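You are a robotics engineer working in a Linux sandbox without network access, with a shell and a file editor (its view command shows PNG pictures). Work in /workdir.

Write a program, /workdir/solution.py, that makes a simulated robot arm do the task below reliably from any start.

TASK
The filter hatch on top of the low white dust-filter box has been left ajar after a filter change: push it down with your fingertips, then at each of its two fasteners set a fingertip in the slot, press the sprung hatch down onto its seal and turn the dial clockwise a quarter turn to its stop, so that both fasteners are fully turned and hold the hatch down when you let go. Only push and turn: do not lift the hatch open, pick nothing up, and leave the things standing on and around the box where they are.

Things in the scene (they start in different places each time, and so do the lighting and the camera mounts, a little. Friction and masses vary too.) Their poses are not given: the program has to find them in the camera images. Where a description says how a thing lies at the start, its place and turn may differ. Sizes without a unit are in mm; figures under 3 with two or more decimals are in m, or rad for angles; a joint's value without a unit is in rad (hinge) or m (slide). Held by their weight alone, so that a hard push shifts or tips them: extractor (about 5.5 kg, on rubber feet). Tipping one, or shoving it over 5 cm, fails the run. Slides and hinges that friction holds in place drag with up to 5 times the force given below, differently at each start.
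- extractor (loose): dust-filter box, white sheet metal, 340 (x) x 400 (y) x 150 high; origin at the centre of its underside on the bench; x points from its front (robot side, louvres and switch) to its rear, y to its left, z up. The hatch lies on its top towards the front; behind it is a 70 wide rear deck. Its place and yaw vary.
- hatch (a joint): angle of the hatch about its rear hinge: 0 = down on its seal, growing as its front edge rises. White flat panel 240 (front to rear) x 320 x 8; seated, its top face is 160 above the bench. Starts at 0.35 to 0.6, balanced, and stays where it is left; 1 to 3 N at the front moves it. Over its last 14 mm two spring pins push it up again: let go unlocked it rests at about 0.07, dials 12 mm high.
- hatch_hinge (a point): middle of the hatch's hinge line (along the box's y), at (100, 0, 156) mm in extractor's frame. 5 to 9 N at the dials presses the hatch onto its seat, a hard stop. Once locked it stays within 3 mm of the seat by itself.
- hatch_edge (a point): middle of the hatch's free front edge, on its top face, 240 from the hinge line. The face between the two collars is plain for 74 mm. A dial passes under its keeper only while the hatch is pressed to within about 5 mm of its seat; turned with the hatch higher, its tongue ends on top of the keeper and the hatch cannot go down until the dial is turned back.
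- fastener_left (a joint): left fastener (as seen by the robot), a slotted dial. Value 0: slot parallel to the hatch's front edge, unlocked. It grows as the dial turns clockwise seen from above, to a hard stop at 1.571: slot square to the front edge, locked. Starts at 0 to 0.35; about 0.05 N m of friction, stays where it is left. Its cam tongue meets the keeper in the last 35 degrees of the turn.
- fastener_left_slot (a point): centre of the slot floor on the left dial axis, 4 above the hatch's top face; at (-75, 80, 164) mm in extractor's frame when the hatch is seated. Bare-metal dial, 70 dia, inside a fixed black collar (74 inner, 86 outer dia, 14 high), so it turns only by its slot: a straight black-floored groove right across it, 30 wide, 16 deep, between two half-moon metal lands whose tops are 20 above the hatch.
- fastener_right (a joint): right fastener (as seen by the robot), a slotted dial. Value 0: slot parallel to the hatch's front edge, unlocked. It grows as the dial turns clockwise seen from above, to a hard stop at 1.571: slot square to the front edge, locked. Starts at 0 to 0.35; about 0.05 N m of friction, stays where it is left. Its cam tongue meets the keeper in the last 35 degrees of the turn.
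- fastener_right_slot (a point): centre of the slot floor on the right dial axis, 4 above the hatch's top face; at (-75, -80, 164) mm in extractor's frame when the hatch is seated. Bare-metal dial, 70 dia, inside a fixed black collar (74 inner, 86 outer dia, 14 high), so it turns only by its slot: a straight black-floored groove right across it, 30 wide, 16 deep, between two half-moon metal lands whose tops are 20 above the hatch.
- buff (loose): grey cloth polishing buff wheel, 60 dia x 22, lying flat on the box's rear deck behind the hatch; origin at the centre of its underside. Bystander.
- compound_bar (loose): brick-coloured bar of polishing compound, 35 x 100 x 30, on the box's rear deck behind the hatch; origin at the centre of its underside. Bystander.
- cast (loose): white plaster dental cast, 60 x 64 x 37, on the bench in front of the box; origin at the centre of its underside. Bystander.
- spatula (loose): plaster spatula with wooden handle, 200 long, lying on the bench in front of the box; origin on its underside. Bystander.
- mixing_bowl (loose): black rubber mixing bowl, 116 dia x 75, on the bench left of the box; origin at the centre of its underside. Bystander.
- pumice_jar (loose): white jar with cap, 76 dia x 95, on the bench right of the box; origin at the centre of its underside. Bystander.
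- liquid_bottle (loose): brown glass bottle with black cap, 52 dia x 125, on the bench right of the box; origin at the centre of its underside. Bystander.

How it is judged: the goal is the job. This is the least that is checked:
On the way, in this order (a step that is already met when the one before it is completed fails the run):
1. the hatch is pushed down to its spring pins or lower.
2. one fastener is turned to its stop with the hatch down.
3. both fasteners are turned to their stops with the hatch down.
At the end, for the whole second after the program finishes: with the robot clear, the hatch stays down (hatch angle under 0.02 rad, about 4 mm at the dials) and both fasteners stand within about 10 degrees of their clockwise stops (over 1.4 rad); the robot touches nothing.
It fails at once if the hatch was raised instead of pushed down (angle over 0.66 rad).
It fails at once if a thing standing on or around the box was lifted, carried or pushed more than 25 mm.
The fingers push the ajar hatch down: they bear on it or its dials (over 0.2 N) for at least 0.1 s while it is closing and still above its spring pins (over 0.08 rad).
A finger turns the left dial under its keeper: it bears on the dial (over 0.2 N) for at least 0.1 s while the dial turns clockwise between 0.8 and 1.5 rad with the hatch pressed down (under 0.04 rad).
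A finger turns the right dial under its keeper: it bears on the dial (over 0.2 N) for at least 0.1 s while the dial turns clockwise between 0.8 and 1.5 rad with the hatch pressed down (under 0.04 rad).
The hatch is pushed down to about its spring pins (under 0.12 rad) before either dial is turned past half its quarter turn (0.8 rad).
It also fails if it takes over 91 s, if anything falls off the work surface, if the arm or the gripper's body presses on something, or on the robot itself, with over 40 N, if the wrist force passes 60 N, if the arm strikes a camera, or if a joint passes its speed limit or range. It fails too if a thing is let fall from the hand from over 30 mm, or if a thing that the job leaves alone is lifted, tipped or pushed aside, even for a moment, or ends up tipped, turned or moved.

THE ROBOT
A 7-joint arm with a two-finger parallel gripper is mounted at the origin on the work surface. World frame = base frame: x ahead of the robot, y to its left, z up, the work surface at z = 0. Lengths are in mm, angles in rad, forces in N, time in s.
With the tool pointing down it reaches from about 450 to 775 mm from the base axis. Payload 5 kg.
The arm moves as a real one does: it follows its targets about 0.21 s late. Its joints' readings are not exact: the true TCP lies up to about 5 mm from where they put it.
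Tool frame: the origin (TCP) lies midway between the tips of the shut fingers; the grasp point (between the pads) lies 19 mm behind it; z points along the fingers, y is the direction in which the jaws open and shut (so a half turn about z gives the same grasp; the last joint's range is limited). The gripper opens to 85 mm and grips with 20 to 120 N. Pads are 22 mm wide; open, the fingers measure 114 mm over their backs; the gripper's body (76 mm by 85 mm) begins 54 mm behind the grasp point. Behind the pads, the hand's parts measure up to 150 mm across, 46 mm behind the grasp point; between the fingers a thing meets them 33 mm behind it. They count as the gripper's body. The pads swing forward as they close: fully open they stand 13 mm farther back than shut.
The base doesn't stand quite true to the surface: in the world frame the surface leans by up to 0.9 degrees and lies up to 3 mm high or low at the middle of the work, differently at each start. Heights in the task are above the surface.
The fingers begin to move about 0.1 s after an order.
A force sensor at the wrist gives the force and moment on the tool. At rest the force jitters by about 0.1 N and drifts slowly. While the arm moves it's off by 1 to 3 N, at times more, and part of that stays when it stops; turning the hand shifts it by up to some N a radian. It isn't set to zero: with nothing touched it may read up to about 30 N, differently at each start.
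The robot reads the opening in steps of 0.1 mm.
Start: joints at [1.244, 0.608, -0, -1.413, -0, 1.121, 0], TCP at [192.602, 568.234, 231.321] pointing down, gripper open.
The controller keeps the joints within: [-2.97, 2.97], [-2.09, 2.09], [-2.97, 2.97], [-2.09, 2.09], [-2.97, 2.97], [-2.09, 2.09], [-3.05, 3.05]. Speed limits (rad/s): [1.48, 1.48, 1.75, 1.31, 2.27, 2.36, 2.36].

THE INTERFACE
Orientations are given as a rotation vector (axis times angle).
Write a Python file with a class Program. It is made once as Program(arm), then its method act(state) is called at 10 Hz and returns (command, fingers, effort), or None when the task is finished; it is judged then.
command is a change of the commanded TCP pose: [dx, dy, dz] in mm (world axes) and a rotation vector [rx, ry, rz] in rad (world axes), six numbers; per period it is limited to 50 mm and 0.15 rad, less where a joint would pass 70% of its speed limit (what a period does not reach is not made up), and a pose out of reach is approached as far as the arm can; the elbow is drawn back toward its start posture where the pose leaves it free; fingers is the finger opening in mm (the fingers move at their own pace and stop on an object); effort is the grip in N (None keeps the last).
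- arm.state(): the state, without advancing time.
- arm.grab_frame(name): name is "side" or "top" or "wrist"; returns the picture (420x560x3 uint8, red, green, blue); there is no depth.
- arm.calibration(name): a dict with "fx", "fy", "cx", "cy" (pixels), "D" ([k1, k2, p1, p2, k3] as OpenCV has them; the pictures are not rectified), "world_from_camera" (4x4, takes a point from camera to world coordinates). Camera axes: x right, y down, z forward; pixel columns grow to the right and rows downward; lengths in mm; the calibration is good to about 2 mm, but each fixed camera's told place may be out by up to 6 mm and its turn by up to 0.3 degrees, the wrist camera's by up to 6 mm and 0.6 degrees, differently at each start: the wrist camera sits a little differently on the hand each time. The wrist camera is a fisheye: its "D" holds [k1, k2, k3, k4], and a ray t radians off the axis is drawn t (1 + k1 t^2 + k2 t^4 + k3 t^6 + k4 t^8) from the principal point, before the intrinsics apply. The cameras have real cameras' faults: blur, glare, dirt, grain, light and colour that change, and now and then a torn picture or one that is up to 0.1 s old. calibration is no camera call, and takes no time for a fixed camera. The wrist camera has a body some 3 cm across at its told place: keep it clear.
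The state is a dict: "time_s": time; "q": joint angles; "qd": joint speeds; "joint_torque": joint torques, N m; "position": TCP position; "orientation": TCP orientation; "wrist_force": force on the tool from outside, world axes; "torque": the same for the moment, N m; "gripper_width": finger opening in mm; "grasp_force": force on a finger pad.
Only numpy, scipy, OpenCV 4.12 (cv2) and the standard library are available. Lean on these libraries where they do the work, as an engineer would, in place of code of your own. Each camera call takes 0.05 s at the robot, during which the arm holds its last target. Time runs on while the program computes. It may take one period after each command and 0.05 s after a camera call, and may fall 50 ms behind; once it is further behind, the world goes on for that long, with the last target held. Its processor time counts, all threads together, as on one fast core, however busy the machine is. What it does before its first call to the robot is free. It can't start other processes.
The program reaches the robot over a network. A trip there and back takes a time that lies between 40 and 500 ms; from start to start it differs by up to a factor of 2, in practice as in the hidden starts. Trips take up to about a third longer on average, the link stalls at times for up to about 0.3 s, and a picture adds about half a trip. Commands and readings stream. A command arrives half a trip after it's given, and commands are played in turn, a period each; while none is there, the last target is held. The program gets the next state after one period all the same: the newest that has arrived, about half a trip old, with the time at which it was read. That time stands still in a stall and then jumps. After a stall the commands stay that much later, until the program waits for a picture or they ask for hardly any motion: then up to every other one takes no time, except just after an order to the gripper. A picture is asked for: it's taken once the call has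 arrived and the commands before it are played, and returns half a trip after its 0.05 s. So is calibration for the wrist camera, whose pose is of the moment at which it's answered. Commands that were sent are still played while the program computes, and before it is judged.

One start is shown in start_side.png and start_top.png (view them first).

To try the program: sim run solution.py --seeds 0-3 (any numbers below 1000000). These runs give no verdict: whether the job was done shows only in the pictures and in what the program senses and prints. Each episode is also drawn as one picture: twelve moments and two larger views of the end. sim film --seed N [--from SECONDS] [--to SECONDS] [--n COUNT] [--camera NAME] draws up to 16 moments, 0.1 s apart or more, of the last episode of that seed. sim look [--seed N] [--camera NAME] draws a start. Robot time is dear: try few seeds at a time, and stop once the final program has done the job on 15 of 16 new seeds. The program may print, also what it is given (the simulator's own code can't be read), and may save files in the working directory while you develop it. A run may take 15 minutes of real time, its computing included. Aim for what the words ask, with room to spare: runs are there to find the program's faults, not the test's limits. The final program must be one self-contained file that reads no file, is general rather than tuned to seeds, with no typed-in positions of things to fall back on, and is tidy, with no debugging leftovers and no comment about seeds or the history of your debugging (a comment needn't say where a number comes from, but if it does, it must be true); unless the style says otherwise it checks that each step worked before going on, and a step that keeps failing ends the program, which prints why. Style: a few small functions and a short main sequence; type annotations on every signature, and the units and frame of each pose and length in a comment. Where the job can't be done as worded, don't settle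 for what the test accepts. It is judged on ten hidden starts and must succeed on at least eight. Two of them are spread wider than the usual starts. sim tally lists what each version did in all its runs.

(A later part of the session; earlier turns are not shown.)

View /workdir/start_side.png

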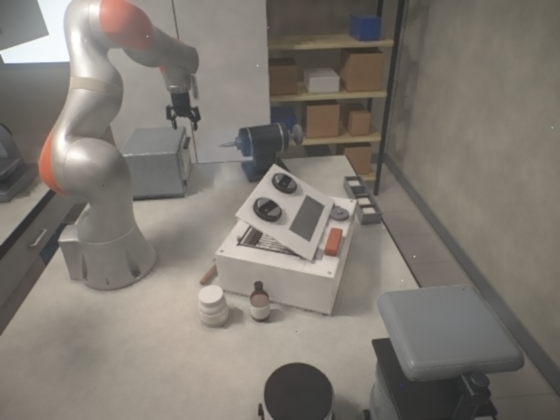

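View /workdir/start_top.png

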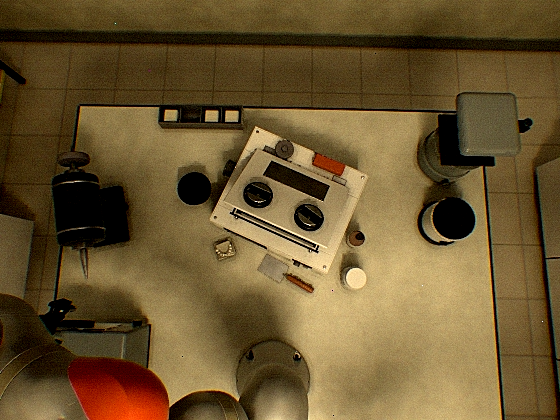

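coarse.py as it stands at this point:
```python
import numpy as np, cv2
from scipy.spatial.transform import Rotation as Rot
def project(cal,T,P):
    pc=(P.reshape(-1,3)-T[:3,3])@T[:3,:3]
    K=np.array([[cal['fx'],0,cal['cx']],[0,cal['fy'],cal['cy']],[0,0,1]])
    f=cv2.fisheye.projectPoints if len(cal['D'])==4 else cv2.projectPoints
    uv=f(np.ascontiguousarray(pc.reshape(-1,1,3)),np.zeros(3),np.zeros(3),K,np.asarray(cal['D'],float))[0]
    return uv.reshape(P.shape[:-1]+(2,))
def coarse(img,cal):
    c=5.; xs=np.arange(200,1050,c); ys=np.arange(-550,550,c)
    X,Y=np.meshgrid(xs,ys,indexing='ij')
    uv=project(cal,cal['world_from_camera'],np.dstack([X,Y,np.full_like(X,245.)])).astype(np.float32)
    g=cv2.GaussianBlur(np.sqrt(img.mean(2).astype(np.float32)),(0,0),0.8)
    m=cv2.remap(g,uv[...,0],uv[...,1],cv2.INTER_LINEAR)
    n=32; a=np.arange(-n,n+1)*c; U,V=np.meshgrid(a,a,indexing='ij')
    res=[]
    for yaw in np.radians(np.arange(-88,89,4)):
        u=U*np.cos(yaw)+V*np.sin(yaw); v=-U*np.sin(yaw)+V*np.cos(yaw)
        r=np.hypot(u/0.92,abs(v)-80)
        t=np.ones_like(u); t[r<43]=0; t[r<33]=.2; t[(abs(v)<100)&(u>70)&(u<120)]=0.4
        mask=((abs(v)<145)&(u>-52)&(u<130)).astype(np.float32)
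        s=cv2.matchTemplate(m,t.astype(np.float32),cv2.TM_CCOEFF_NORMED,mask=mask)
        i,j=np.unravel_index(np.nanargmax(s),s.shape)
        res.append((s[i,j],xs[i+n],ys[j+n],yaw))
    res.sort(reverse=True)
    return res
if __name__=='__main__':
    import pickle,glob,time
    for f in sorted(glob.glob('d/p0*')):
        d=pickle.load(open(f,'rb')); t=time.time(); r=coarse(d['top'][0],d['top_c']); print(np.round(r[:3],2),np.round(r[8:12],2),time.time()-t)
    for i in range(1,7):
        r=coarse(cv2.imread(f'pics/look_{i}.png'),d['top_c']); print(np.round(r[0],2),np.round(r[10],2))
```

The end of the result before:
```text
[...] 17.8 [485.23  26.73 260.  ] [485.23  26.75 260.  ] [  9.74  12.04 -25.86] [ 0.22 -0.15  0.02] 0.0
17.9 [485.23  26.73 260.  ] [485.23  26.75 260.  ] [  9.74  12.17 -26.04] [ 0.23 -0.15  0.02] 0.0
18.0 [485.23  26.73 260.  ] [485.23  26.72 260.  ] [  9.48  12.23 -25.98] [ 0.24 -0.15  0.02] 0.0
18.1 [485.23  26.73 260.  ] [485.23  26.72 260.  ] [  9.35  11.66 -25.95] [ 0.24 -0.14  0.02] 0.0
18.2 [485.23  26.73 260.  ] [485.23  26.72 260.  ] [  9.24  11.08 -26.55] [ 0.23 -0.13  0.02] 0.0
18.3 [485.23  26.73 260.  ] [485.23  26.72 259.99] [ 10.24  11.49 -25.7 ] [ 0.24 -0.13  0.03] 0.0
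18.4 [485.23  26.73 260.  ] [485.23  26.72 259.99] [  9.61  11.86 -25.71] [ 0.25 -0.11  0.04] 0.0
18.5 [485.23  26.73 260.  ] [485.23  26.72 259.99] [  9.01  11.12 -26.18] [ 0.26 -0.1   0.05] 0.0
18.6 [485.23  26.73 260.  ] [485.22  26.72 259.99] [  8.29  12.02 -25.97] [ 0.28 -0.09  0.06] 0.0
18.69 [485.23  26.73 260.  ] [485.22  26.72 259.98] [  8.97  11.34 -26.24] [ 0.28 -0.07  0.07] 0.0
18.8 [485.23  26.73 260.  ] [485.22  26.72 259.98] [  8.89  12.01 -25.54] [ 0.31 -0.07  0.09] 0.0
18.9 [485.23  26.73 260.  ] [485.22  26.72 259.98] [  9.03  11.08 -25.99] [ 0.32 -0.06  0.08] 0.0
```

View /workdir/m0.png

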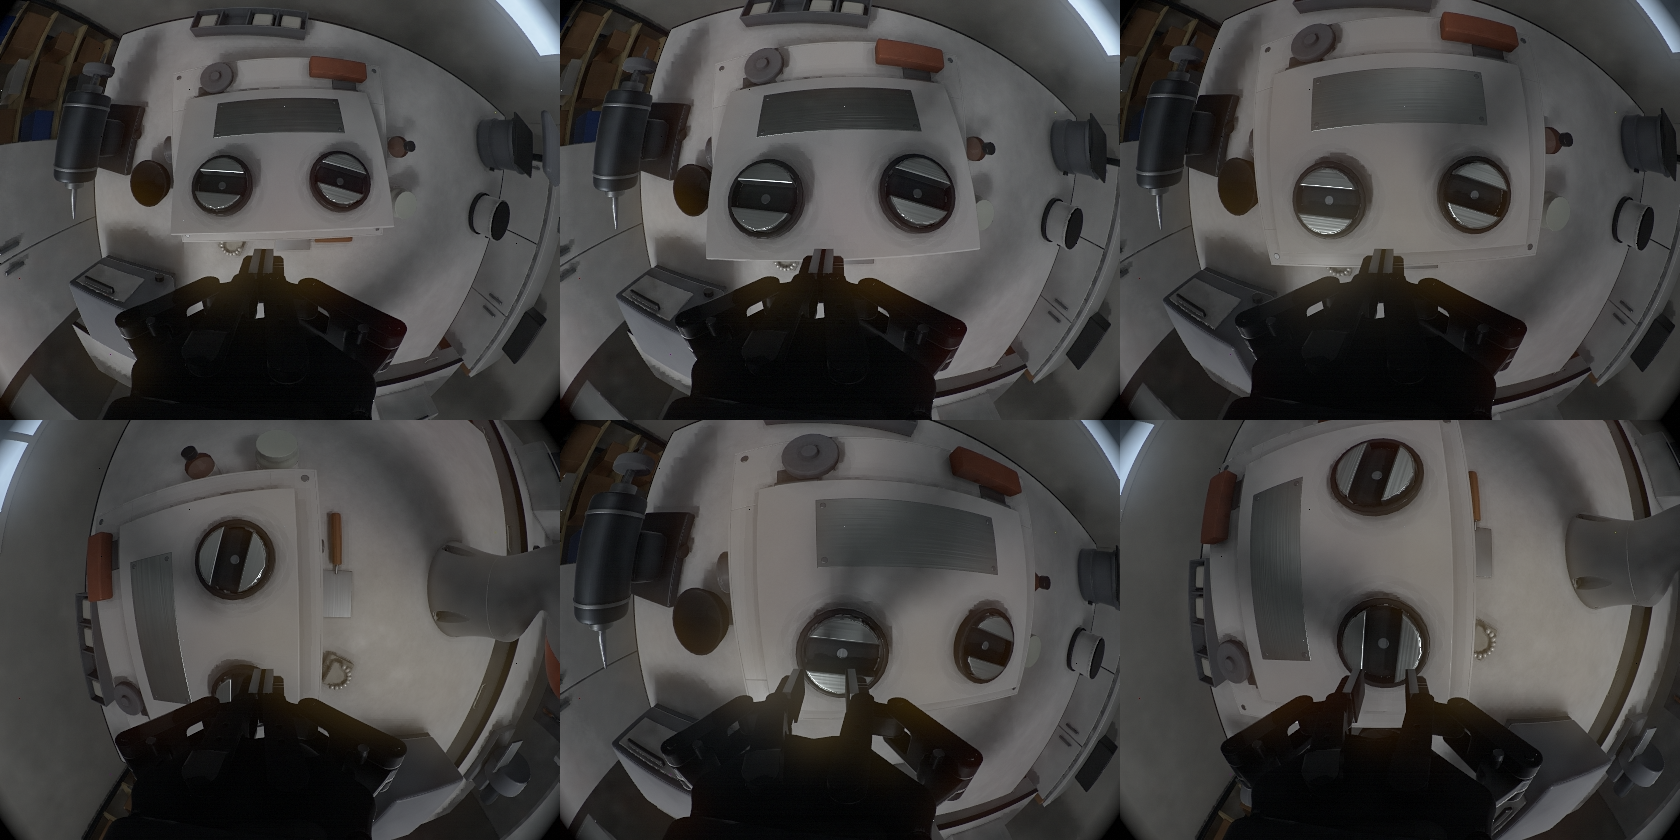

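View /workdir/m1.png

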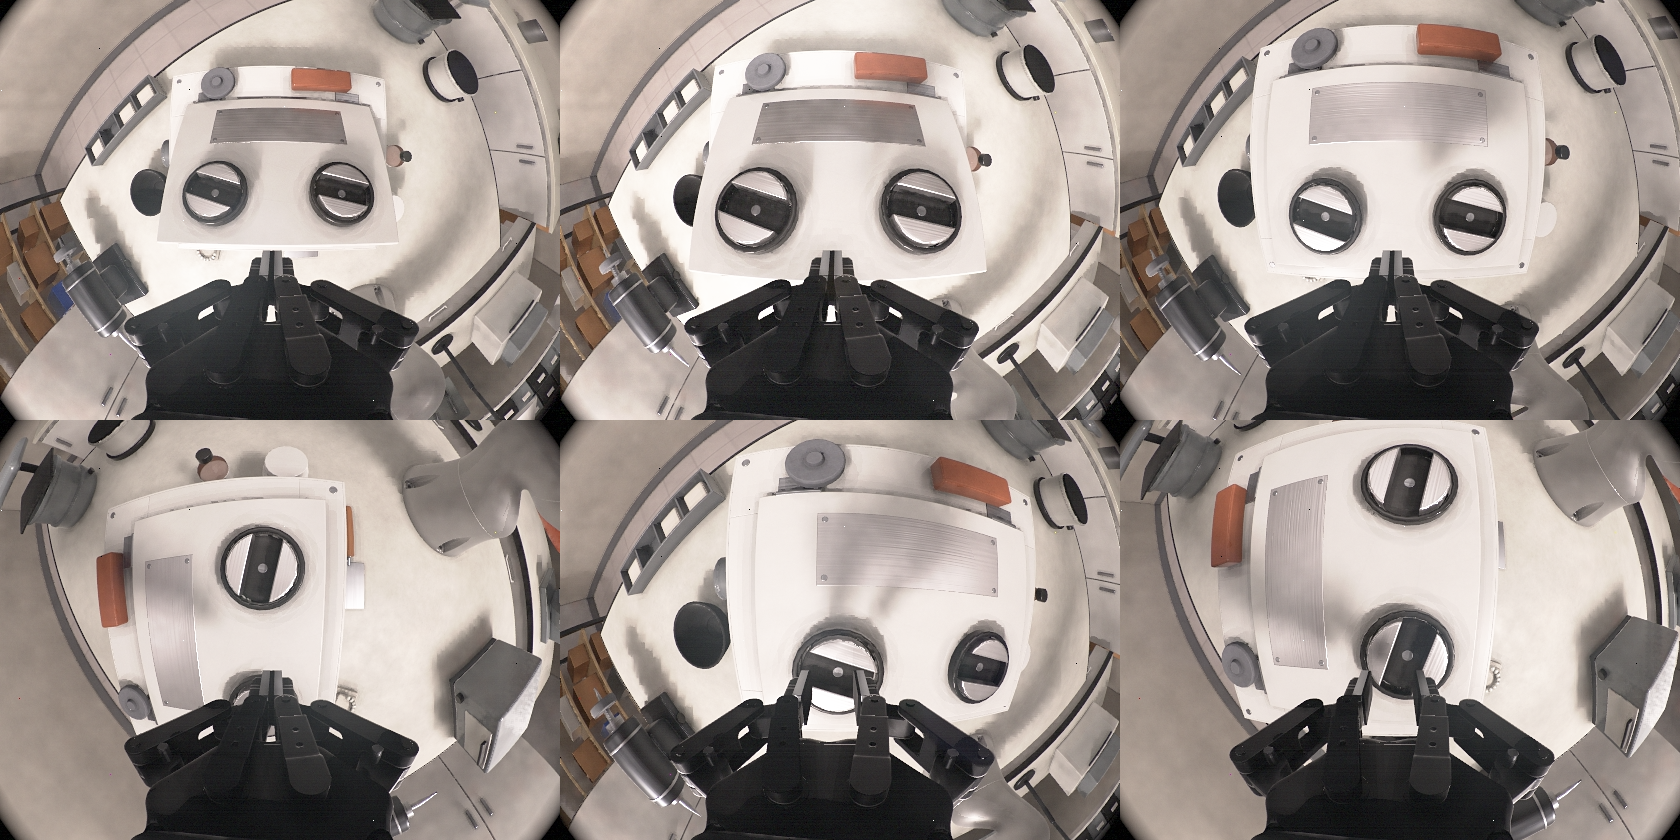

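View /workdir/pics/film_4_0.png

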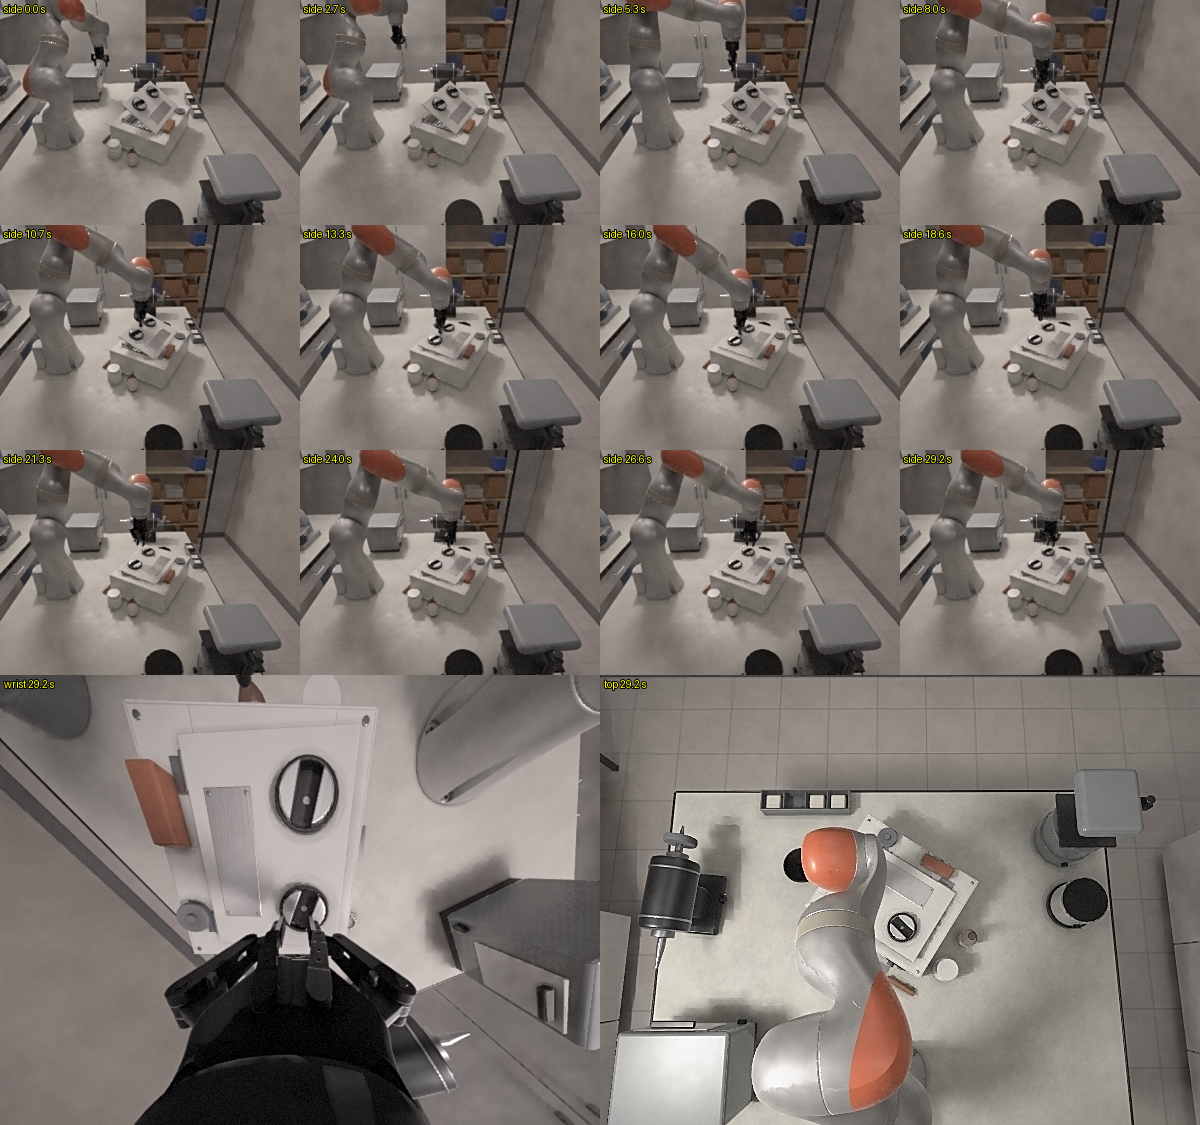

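```bash
cd /workdir; mkdir -p looks; for s in $(seq 10 45); do f=$(sim look --seed $s --camera top | awk '{print $2}'); cp $f looks/top_$s.png; done; python3 -c "
import cv2,numpy as np,pickle,glob
np.set_printoptions(precision=2,suppress=True,linewidth=200)
I=[cv2.imread(f'looks/top_{i}.png')[90:330,140:420] for i in range(10,46)]
cv2.imwrite('m.png',np.vstack([np.hstack(I[k:k+6]) for k in range(0,36,6)]))
for k,f in enumerate(sorted(glob.glob('d/p1*'))):
    log,sh=pickle.load(open(f,'rb'))
    for st,p,y in log[160::4]: print(round(st['time_s'],2),round(y,2),st['position'],st['wrist_force'],st['torque'],st['gripper_width'])
"
```

View /workdir/m.png

```text
17.51 0.08 [444.4  144.31 260.  ] [  0.67 -14.58  -7.04] [-0.06  0.11 -0.24] 0.0
17.91 -0.14 [444.4  144.29 260.  ] [  0.72 -14.22  -7.  ] [-0.05  0.11 -0.23] 0.0
18.3 -0.5 [444.4  144.29 259.99] [  0.49 -13.56  -6.84] [-0.02  0.1  -0.2 ] 0.0
18.71 -0.89 [444.39 144.29 259.99] [ -0.13 -14.81  -6.72] [ 0.01  0.07 -0.14] 0.0
19.11 -1.22 [444.4  144.29 259.99] [ -0.56 -13.15  -7.41] [ 0.05  0.04 -0.06] 0.0
19.51 -1.41 [444.4 144.3 260. ] [ -0.08 -12.22  -6.66] [ 0.05 -0.01 -0.01] 0.0
19.9 -1.43 [444.4 144.3 260. ] [ -0.25 -12.26  -6.98] [ 0.04 -0.01  0.03] 0.0
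20.31 -1.43 [444.4  144.29 260.  ] [ -0.17 -12.32  -6.89] [ 0.05 -0.02  0.03] 0.0
20.94 -1.33 [444.58 145.28 259.59] [ -0.26 -12.6   -6.89] [ 0.03 -0.01  0.02] 29.884
21.34 -1.07 [446.05 153.48 256.11] [ -0.1  -12.69  -6.67] [ 0.04  0.01 -0.01] 30.008
21.74 -0.69 [448.9  169.51 249.31] [ -0.58 -14.26  -5.8 ] [ 0.03  0.03 -0.08] 30.008
22.13 -0.31 [452.37 189.13 241.01] [  0.56 -13.36  -7.24] [ 0.01  0.06 -0.15] 30.008
22.54 -0.01 [455.8  208.66 232.77] [  0.36 -14.3   -6.7 ] [-0.01  0.09 -0.21] 30.008
22.94 0.13 [458.12 222.12 227.12] [  0.64 -14.11  -5.78] [-0.05  0.11 -0.23] 30.008
23.33 0.14 [458.95 226.78 225.14] [  0.35 -14.51  -6.31] [-0.07  0.1  -0.24] 30.008
23.97 0.13 [459.01 227.14 225.  ] [  0.82 -14.43  -6.43] [-0.06  0.1  -0.24] 30.008
24.37 -0.01 [459.01 227.13 224.99] [  0.78 -14.83  -6.77] [-0.06  0.11 -0.23] 30.008
24.76 -0.31 [459.   227.13 224.97] [  1.35 -13.87  -7.65] [-0.03  0.09 -0.22] 30.008
25.16 -0.69 [458.98 227.12 224.95] [  0.62 -13.91  -6.43] [-0.02  0.08 -0.18] 30.008
25.56 -1.07 [458.99 227.12 224.95] [ -0.07 -13.62  -7.07] [ 0.03  0.05 -0.11] 30.008
25.97 -1.33 [459.   227.13 224.98] [ -0.22 -12.66  -6.2 ] [ 0.04  0.02 -0.03] 30.008
26.37 -1.43 [459.01 227.14 225.  ] [ -0.35 -12.41  -6.82] [ 0.04 -0.01  0.02] 30.008
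26.77 -1.43 [459.01 227.13 225.  ] [ -0.16 -12.55  -6.33] [ 0.03 -0.01  0.04] 30.008
16.92 -0.56 [485.29  26.73 259.22] [  9.75  11.84 -25.92] [ 0.23 -0.16  0.02] 0.0
17.9 -0.61 [485.23  26.75 260.  ] [  9.74  12.17 -26.04] [ 0.23 -0.15  0.02] 0.0
18.3 -0.84 [485.23  26.72 259.99] [ 10.24  11.49 -25.7 ] [ 0.24 -0.13  0.03] 0.0
18.69 -1.2 [485.22  26.72 259.98] [  8.97  11.34 -26.24] [ 0.28 -0.07  0.07] 0.0
19.1 -1.59 [485.22  26.72 259.98] [  8.11  10.3  -25.75] [ 0.37 -0.04  0.11] 0.0
19.5 -1.92 [485.23  26.73 259.99] [  7.49  10.58 -25.85] [ 0.45 -0.03  0.12] 0.0
19.9 -2.1 [485.23  26.73 260.  ] [  5.63  10.13 -25.89] [ 0.5  -0.04  0.11] 0.0
20.3 -2.13 [485.24  26.73 260.  ] [  6.36  10.68 -25.75] [ 0.54 -0.05  0.11] 0.0
20.69 -2.13 [485.23  26.72 259.99] [  6.66  10.53 -25.75] [ 0.54 -0.05  0.11] 0.0
21.32 -2.03 [486.    27.36 259.59] [  6.39  10.4  -25.87] [ 0.53 -0.04  0.11] 29.76
21.73 -1.76 [492.21  32.55 256.21] [  6.6   10.48 -25.05] [ 0.5  -0.03  0.12] 30.008
22.12 -1.39 [504.6   42.91 249.49] [  7.32   9.47 -25.35] [ 0.44 -0.02  0.12] 30.008
22.52 -1.01 [515.38  51.98 243.63] [  7.74  10.65 -25.54] [ 0.36 -0.03  0.11] 30.008
22.93 -0.71 [528.66  63.11 236.41] [  8.14  11.82 -24.66] [ 0.3  -0.06  0.08] 30.008
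23.32 -0.56 [541.52  73.93 229.42] [  9.35  11.8  -25.71] [ 0.26 -0.12  0.06] 30.008
23.73 -0.56 [548.52  79.78 225.62] [  9.46  11.78 -25.44] [ 0.23 -0.16  0.02] 30.008
24.55 -0.56 [549.67  80.79 225.  ] [  9.86  11.75 -26.04] [ 0.23 -0.15  0.02] 30.008
24.95 -0.71 [549.67  80.78 224.99] [  9.66  11.84 -25.95] [ 0.23 -0.14  0.03] 30.008
25.35 -1.01 [549.65  80.78 224.95] [  8.12  11.03 -25.5 ] [ 0.27 -0.1   0.06] 30.008
25.75 -1.39 [549.63  80.78 224.93] [  8.03  11.04 -24.61] [ 0.32 -0.06  0.08] 30.008
26.14 -1.76 [549.64  80.79 224.94] [  8.66  10.07 -26.68] [ 0.4  -0.03  0.11] 30.008
26.55 -2.03 [549.66  80.79 224.97] [  7.13  10.54 -26.16] [ 0.47 -0.03  0.11] 30.008
26.92 -2.13 [549.67  80.8  224.99] [  6.38  10.91 -25.96] [ 0.53 -0.04  0.11] 30.008
27.35 -2.13 [549.67  80.79 225.  ] [  6.41  10.55 -25.97] [ 0.54 -0.06  0.11] 30.008
```

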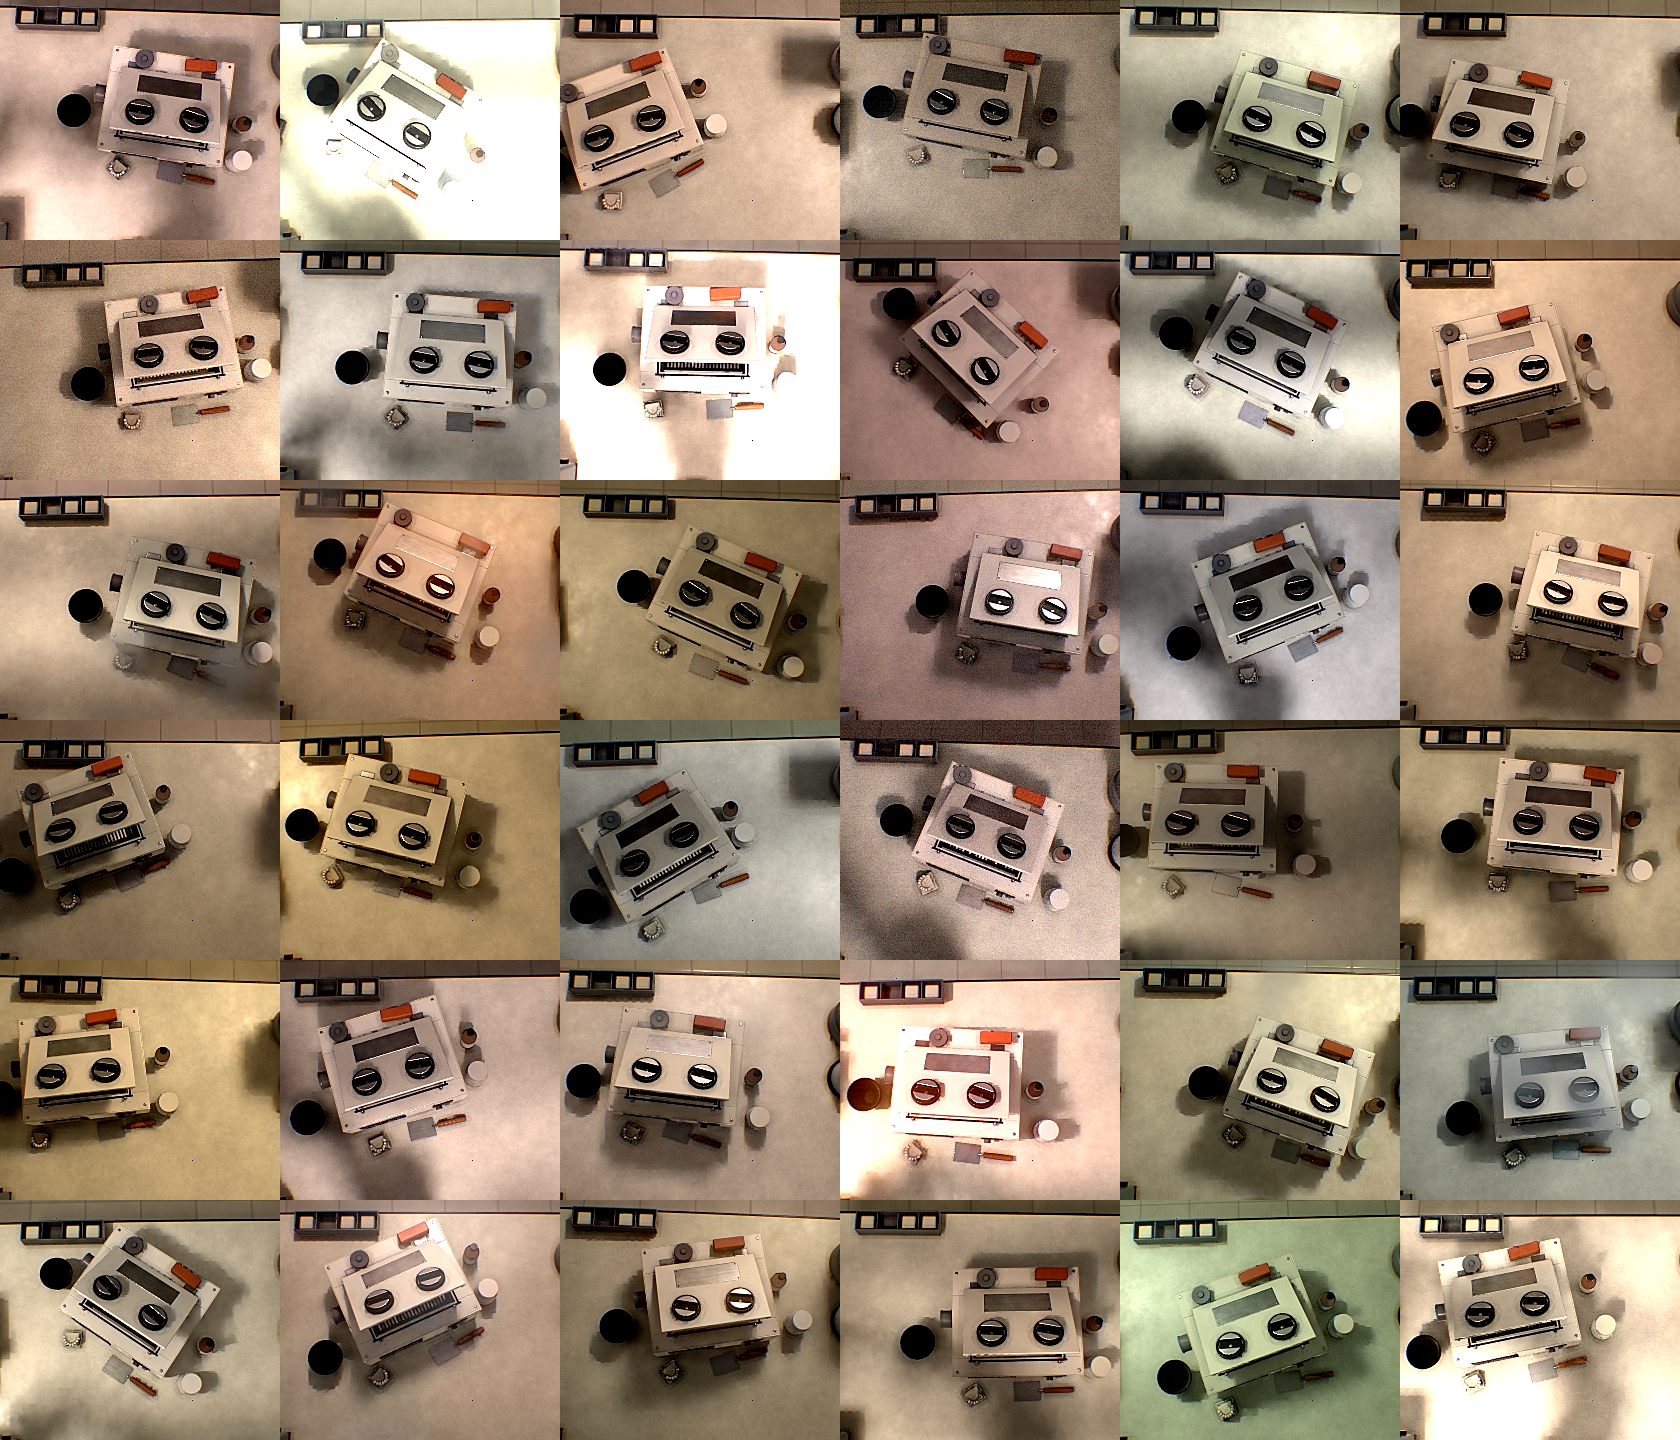

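```bash
cd /workdir; cat > vis.py <<'E'
from __future__ import annotations

from collections.abc import Generator
from dataclasses import dataclass, replace
from typing import Any

import cv2
import numpy as np
from scipy.optimize import least_squares
from scipy.spatial.transform import Rotation

# Geometry, mm.  Box frame: origin under its centre, x to the rear, y to the left, z up.
# Hatch frame: origin at the middle of the hinge line, parallel to the box frame when seated.
HINGE = np.array([100.0, 0.0, 156.0])  # box frame
SLOT_FLOOR = {"left": np.array([-175.0, 80.0, 8.0]),  # hatch frame, on the dial axis
              "right": np.array([-175.0, -80.0, 8.0])}
COLLAR_RADIUS, COLLAR_HALF_HEIGHT = 43.0, 7.0
COLLAR_MIDDLE = np.array([0.0, 0.0, 3.0])  # from the slot floor to the collar's mid-height
SLOT_DEPTH = 16.0
AJAR, SPRUNG = 0.475, 0.07  # hatch angles, rad: middle of the start range; resting on its pins
UP = np.array([0.0, 0.0, 1.0])


class StepFailed(Exception):
    """A step did not work; the message says why."""


@dataclass
class View:
    """A grey picture with its calibration."""
    grey: np.ndarray
    calibration: dict[str, Any]


@dataclass
class Scene:
    """What is known of the box, and of the error in the wrist camera's told pose."""
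    box: np.ndarray  # x, y, z (mm), yaw, roll (rad) of the box frame in the world
    hatch: float  # hatch angle, rad
    mount: np.ndarray  # shift (mm) and rotation vector (rad), in the told camera frame

    def axes(self) -> np.ndarray:
        """Rotation from the hatch frame to the world."""
        return Rotation.from_euler("ZXY", [*self.box[3:], self.hatch]).as_matrix()

    def to_world(self, points: np.ndarray) -> np.ndarray:
        """Hatch-frame points (mm) in the world (mm)."""
        hinge = self.box[:3] + Rotation.from_euler("ZX", self.box[3:]).apply(HINGE)
        return hinge + points @ self.axes().T


def camera_pose(view: View, mount: np.ndarray) -> tuple[np.ndarray, np.ndarray]:
    """Camera rotation and position (world, mm), corrected by the mount error."""
    told = np.asarray(view.calibration["world_from_camera"])
    return (told[:3, :3] @ Rotation.from_rotvec(mount[3:]).as_matrix(),
            told[:3, 3] + told[:3, :3] @ mount[:3])


def project(view: View, mount: np.ndarray, points: np.ndarray) -> np.ndarray:
    """Pixels (column, row) of world points (mm)."""
    cal = view.calibration
    rotation, position = camera_pose(view, mount)
    local = ((points - position) @ rotation).reshape(-1, 1, 3)
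    matrix = np.array([[cal["fx"], 0, cal["cx"]], [0, cal["fy"], cal["cy"]], [0, 0, 1]])
    model = cv2.fisheye if len(cal["D"]) == 4 else cv2
    pixels, _ = model.projectPoints(local, np.zeros(3), np.zeros(3), matrix, np.asarray(cal["D"], float))
    return pixels.reshape(*points.shape[:-1], 2)


def grid(half: float, step: float) -> np.ndarray:
    """Square grid of points (mm) about the origin in the plane z = 0; rows run along x."""
    ticks = np.arange(-half, half + step / 2, step)
    return np.stack(np.meshgrid(ticks, ticks, [0.0], indexing="ij"), axis=-1)[:, :, 0]


def resample(view: View, mount: np.ndarray, points: np.ndarray) -> np.ndarray:
    """The picture's brightness at a grid of world points (mm)."""
    pixels = project(view, mount, points).astype(np.float32)
    return cv2.remap(view.grey, pixels, None, cv2.INTER_LINEAR, borderMode=cv2.BORDER_REPLICATE)


def gradient(picture: np.ndarray) -> np.ndarray:
    """Change of brightness per cell along rows and along columns."""
    return np.dstack(np.gradient(picture)).astype(np.float32)


def edge_directions(picture: np.ndarray, faint: float) -> np.ndarray:
    """Gradients scaled to about unit length, so that glare and shade matter little."""
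    slope = gradient(np.log(cv2.GaussianBlur(picture, (0, 0), 0.7) + 20))
    return slope / np.sqrt((slope ** 2).sum(axis=2, keepdims=True) + faint ** 2)


def match_outline(edges: np.ndarray, outside: np.ndarray) -> np.ndarray:
    """Score (-1 to 1) of a dark shape at every place; `outside` is its signed distance in cells."""
    template = gradient(np.clip(outside, -0.8, 0.8))
    return cv2.matchTemplate(edges, template, cv2.TM_CCORR) / np.linalg.norm(template, axis=2).sum()


def find_box(view: View) -> tuple[Scene, float]:
    """Rough box pose, and its score, from the pair of black collars in the top picture."""
    step, half = 4.0, 132.0  # mm
    scene = Scene(np.zeros(5), AJAR, np.zeros(6))
    between = (SLOT_FLOOR["left"] + SLOT_FLOOR["right"]) / 2 + COLLAR_MIDDLE  # hatch frame
    rotation, position = camera_pose(view, scene.mount)
    height = scene.to_world(between)[2]
    plane = position + rotation[:, 2] * (height - position[2]) / rotation[2, 2] + grid(520, step)
    edges = edge_directions(resample(view, scene.mount, plane), 0.06)
    margin, best = round(half / step), (-1.0, 0.0, plane[0, 0])
    for yaw in np.radians(np.arange(-87, 88, 3)):
        local = grid(half, step) @ Rotation.from_euler("z", yaw).as_matrix()
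        radius = np.hypot(local[..., 0] / 0.95, abs(local[..., 1]) - SLOT_FLOOR["left"][1])
        _, score, _, (column, row) = cv2.minMaxLoc(match_outline(edges, (radius - COLLAR_RADIUS) / step))
        if score > best[0]:
            best = score, yaw, plane[row + margin, column + margin]
    score, scene.box[3], centre = best
    scene.box[:3] = centre - scene.to_world(between)
    return scene, score


def find_collar(view: View, scene: Scene, side: str, reach: float) -> tuple[np.ndarray, float]:
    """Pixel of a collar's centre, and its score, searched within `reach` mm of where it should be."""
    centre = SLOT_FLOOR[side] + COLLAR_MIDDLE
    half = 56.0  # mm, at 1 mm a cell
    edges = edge_directions(resample(view, scene.mount, scene.to_world(centre + grid(half + reach, 1))), 0.06)
    cells = grid(half, 1)
    eye = (camera_pose(view, scene.mount)[1] - scene.to_world(centre)) @ scene.axes()
    radius = np.linalg.norm(cells, axis=2)
    # Seen at a slant, the collar's height widens its outline.
    slant = abs(cells @ eye / np.maximum(radius, 1) - COLLAR_RADIUS) / eye[2]
    scores = match_outline(edges, radius - COLLAR_RADIUS - COLLAR_HALF_HEIGHT * slant)
    _, score, _, (column, row) = cv2.minMaxLoc(scores)
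    weights = np.maximum(scores - 0.85 * score, 0) + 1e-12
    found = np.average(grid(reach, 1).reshape(-1, 3), axis=0, weights=weights.ravel())
    return project(view, scene.mount, scene.to_world(centre + found)), score


def fit_scene(views: list[View], scene: Scene, hatch_spread: float) -> tuple[Scene, float, float]:
    """Fit box, hatch angle and camera mount to the collars in wrist pictures."""
    collars = np.array(list(SLOT_FLOOR.values())) + COLLAR_MIDDLE
    expected = np.r_[scene.box[:2], 0, scene.box[3], 0, scene.hatch, np.zeros(6)]
    spread = np.r_[100, 100, 4, 1, 0.012, hatch_spread, [3.5] * 3, [0.007] * 3]

    def unpack(x: np.ndarray) -> Scene:
        return Scene(x[:5], x[5], x[6:])

    def misses(x: np.ndarray) -> np.ndarray:
        return np.ravel([project(view, x[6:], unpack(x).to_world(collars)) for view in views] - seen)

    x = np.r_[scene.box, scene.hatch, scene.mount]
    for reach in (36, 12, 6):
        found = [[find_collar(view, unpack(x), side, reach) for side in SLOT_FLOOR] for view in views]
        seen = np.array([[pixel for pixel, _ in pair] for pair in found])
        x = least_squares(lambda x: np.r_[misses(x) / 0.3, (x - expected) / spread], x, x_scale=spread).x
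    return unpack(x), min(score for pair in found for _, score in pair), abs(misses(x)).max()


def dial_angle(view: View, scene: Scene, side: str) -> tuple[float, float]:
    """Fastener value (rad), from the direction of the straight edges on the dial."""
    cells = grid(32, 1)
    picture = resample(view, scene.mount, scene.to_world(SLOT_FLOOR[side] + SLOT_DEPTH * UP + cells))
    inside = np.linalg.norm(cells, axis=2) < 30
    slope = gradient(cv2.GaussianBlur(np.log(picture + 20), (0, 0), 0.8))[inside]
    angles = np.arange(-0.8, 2.34, 0.01)
    strength = []
    for angle in angles:
        normal = np.array([np.cos(angle), -np.sin(angle)])
        offset = cells[inside][:, :2] @ normal + 32
        low = offset.astype(int); fr = offset-low; g = slope @ normal
        strength.append(((np.bincount(low, g*(1-fr), 66)+np.bincount(low+1, g*fr, 66)) ** 2).sum())
    return angles[np.argmax(strength)], max(strength) / np.median(strength)
E
cat > t1.py <<'E'
from vis import *
import pickle,glob,time
np.set_printoptions(precision=3,suppress=True,linewidth=200)
def V(img,cal): return View(img.astype(np.float32).mean(2),cal)
d=pickle.load(open(sorted(glob.glob('d/p0*'))[0],'rb'))
I=[]
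for f in [f'pics/look_{i}.png' for i in range(1,7)]+sorted(glob.glob('looks/*')):
    im=cv2.imread(f); v=V(im,d['top_c']); t=time.process_time(); s,sc=find_box(v); print(f,s.box,round(sc,2),round(time.process_time()-t,2))
    for p in project(v,s.mount,s.to_world(np.array(list(SLOT_FLOOR.values())))): cv2.circle(im,tuple(p.round().astype(int)),4,(0,255,0),-1)
    I.append(im[110:290,160:400])
cv2.imwrite('m.png',np.vstack([np.hstack(I[k:k+7]) for k in range(0,42,7)]))
for f in sorted(glob.glob('d/p1*')):
    log,sh=pickle.load(open(f,'rb'))
    s,sc=find_box(V(*sh[0][1:3])); print(s,sc)
    W=[V(*x[1:3]) for x in sh if x[0]=='wrist']
    for ws in ([W[0]],[W[1]],W[:2]):
        t=time.process_time(); s2,a,b=fit_scene(ws,s,.1); print(s2,a,b,time.process_time()-t,[dial_angle(w,s2,k) for w in ws for k in SLOT_FLOOR])
    for ws in ([W[2]],[W[2],W[4],W[5]]):
        s3,a,b=fit_scene(ws,replace(s2,hatch=.07),.01); print(s3,a,b,np.array([dial_angle(w,s3,k) for w in ws for k in SLOT_FLOOR]).T)
E
python3 t1.py
```

View /workdir/m.png

```text
pics/look_1.png [ 495.07  -140.878    0.      -0.419    0.   ] 0.74 0.7
pics/look_2.png [542.821 155.616   0.      0.157   0.   ] 0.91 0.64
pics/look_3.png [ 586.448 -106.154    0.      -0.733    0.   ] 0.9 0.67
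pics/look_4.png [556.968 -79.934   0.     -0.314   0.   ] 0.91 0.71
pics/look_5.png [594.821 -20.214   0.     -0.157   0.   ] 0.91 0.68
pics/look_6.png [625.781 -10.039   0.     -0.628   0.   ] 0.91 0.48
looks/top_10.png [ 582.821 -100.214    0.      -0.157    0.   ] 0.94 0.54
looks/top_11.png [563.282  36.144   0.     -0.576   0.   ] 0.92 0.47
looks/top_12.png [548.084 225.833   0.      0.367   0.   ] 0.91 0.44
looks/top_13.png [610.338   9.181   0.     -0.209   0.   ] 0.89 0.46
looks/top_14.png [548.968 -99.934   0.     -0.314   0.   ] 0.85 0.66
looks/top_15.png [546.338 117.181   0.     -0.209   0.   ] 0.94 0.67
looks/top_16.png [ 595.167 -111.011    0.       0.105    0.   ] 0.91 0.67
looks/top_17.png [ 567.167 -109.588    0.      -0.105    0.   ] 0.89 0.66
looks/top_18.png [623.375 -22.947   0.     -0.052   0.   ] 0.89 0.67
looks/top_19.png [584.625  -8.076   0.     -0.785   0.   ] 0.89 0.68
looks/top_20.png [589.93  -51.269   0.     -0.471   0.   ] 0.92 0.67
looks/top_21.png [530.338  98.22    0.      0.209   0.   ] 0.82 0.7
looks/top_22.png [ 538.338 -146.819    0.      -0.209    0.   ] 0.86 0.68
looks/top_23.png [643.07  -20.878   0.     -0.419   0.   ] 0.85 0.52
looks/top_24.png [555.07  -88.878   0.     -0.419   0.   ] 0.87 0.46
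looks/top_25.png [ 550.338 -158.819    0.      -0.209    0.   ] 0.82 0.49
looks/top_26.png [576.084 -34.167   0.      0.367   0.   ] 0.93 0.49
looks/top_27.png [ 573.72  -157.394    0.      -0.262    0.   ] 0.85 0.46
looks/top_28.png [624.968 159.336   0.      0.314   0.   ] 0.83 0.5
looks/top_29.png [605.72   70.606   0.     -0.262   0.   ] 0.85 0.48
looks/top_30.png [540.666 132.999   0.      0.524   0.   ] 0.9 0.48
looks/top_31.png [579.07  -48.878   0.     -0.419   0.   ] 0.91 0.48
looks/top_32.png [623.375 137.053   0.     -0.052   0.   ] 0.83 0.49
looks/top_33.png [619.167 -65.588   0.     -0.105   0.   ] 0.89 0.52
looks/top_34.png [595.167 172.989   0.      0.105   0.   ] 0.91 0.56
looks/top_35.png [593.72   76.796   0.      0.262   0.   ] 0.87 0.66
looks/top_36.png [594.821  51.786   0.     -0.157   0.   ] 0.81 0.66
looks/top_37.png [535.375  61.053   0.     -0.052   0.   ] 0.89 0.65
looks/top_38.png [ 536.084 -142.431    0.      -0.367    0.   ] 0.88 0.68
looks/top_39.png [535.167 -55.011   0.      0.105   0.   ] 0.87 0.64
looks/top_40.png [617.781 -14.039   0.     -0.628   0.   ] 0.89 0.59
looks/top_41.png [659.07   48.28    0.      0.419   0.   ] 0.8 0.6
looks/top_42.png [619.167 -47.011   0.      0.105   0.   ] 0.86 0.57
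looks/top_43.png [ 535.444 -128.299    0.       0.       0.   ] 0.87 0.51
looks/top_44.png [524.968  15.336   0.      0.314   0.   ] 0.89 0.46
looks/top_45.png [606.821  91.616   0.      0.157   0.   ] 0.87 0.48
Scene(box=array([542.821, 155.616,   0.   ,   0.157,   0.   ]), hatch=0.475, mount=array([0., 0., 0., 0., 0., 0.])) 0.9141571521759033
Scene(box=array([550.093, 150.865,  -0.45 ,   0.177,   0.   ]), hatch=np.float64(0.4320915249703917), mount=array([-0.007,  0.102, -0.329, -0.   , -0.   , -0.   ])) 0.8478696346282959 0.006369563348044949 0.13515845899999945 [(np.float64(0.1400000000000008), np.float64(68.42160481965477)), (np.float64(0.2800000000000009), np.float64(31.16483472746138))]
Scene(box=array([550.251, 150.779,  -0.488,   0.177,   0.   ]), hatch=np.float64(0.42841321717189923), mount=array([-0.007,  0.11 , -0.357, -0.   , -0.   , -0.   ])) 0.8192445039749146 0.004188907118333418 0.13806021899999976 [(np.float64(0.1500000000000008), np.float64(64.68853068970147)), (np.float64(0.2800000000000009), np.float64(33.56117437940505))]
Scene(box=array([550.032, 150.445,  -0.475,   0.177,  -0.   ]), hatch=np.float64(0.4296212665400538), mount=array([-0.007,  0.107, -0.348, -0.001,  0.001,  0.   ])) 0.8218419551849365 0.09262473767668666 0.27666610900000066 [(np.float64(0.1400000000000008), np.float64(67.7847226890226)), (np.float64(0.2800000000000009), np.float64(31.198766382685918)), (np.float64(0.1500000000000008), np.float64(64.8476192577288)), (np.float64(0.2800000000000009), np.float64(33.57395675828542))]
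Scene(box=array([549.797, 150.58 ,  -0.49 ,   0.175,   0.   ]), hatch=np.float64(0.06946759596435924), mount=array([ 0.   ,  0.103, -0.361, -0.   ,  0.   ,  0.   ])) 0.7175689935684204 0.00459960850622565 [[ 0.15   0.29 ]
 [35.713 33.07 ]]
Scene(box=array([551.767, 147.199,  -0.659,   0.176,  -0.004]), hatch=np.float64(0.06928401061691614), mount=array([ 3.309, -0.748, -0.735,  0.002, -0.   ,  0.003])) 0.6809402704238892 0.2800326488651308 [[ 0.15   0.29   0.13   0.29   0.15   0.29 ]
 [35.405 32.484  7.656 23.613 35.496 35.71 ]]
Scene(box=array([569.066, -24.737,   0.   ,  -0.576,   0.   ]), hatch=0.475, mount=array([0., 0., 0., 0., 0., 0.])) 0.7936817407608032
Scene(box=array([552.381, -23.275,   1.042,  -0.567,   0.   ]), hatch=np.float64(0.5658686880335217), mount=array([-0.01 , -0.236,  0.763,  0.   , -0.   ,  0.   ])) 0.8544420599937439 0.012733263206655465 0.14140893200000093 [(np.float64(0.31000000000000094), np.float64(32.04942953880299)), (np.float64(0.21000000000000085), np.float64(28.317503986948935))]
Scene(box=array([552.106, -23.515,   1.043,  -0.566,   0.   ]), hatch=np.float64(0.5659410461191106), mount=array([-0.01 , -0.237,  0.763,  0.   , -0.   ,  0.   ])) 0.8625927567481995 0.007443314768806886 0.11623385900000116 [(np.float64(0.32000000000000095), np.float64(28.99571093191076)), (np.float64(0.21000000000000085), np.float64(30.00149502825998))]
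Scene(box=array([551.342, -24.469,   1.046,  -0.567,  -0.001]), hatch=np.float64(0.5661277869898204), mount=array([-0.012, -0.237,  0.765, -0.001,  0.004,  0.001])) 0.8728050589561462 0.10918952799093518 0.2371567679999984 [(np.float64(0.32000000000000095), np.float64(31.812496348537234)), (np.float64(0.21000000000000085), np.float64(28.181827196945427)), (np.float64(0.32000000000000095), np.float64(29.04990059250634)), (np.float64(0.21000000000000085), np.float64(30.023581320489786))]
Scene(box=array([553.816, -23.065,   1.471,  -0.559,   0.   ]), hatch=np.float64(0.0715981252042122), mount=array([ 0.002, -0.307,  1.084,  0.   ,  0.   ,  0.   ])) 0.7838913798332214 0.013654315588325971 [[ 0.32   0.22 ]
 [30.274 33.114]]
Scene(box=array([556.915, -21.326,   1.561,  -0.568,   0.01 ]), hatch=np.float64(0.07169624596242509), mount=array([-2.918, -2.321,  0.58 , -0.001,  0.002,  0.004])) 0.5310190320014954 0.19311933615006183 [[ 0.32   0.21   0.32   0.22   0.32   0.21 ]
 [30.329 32.876  7.783 21.556 16.738 38.296]]
```

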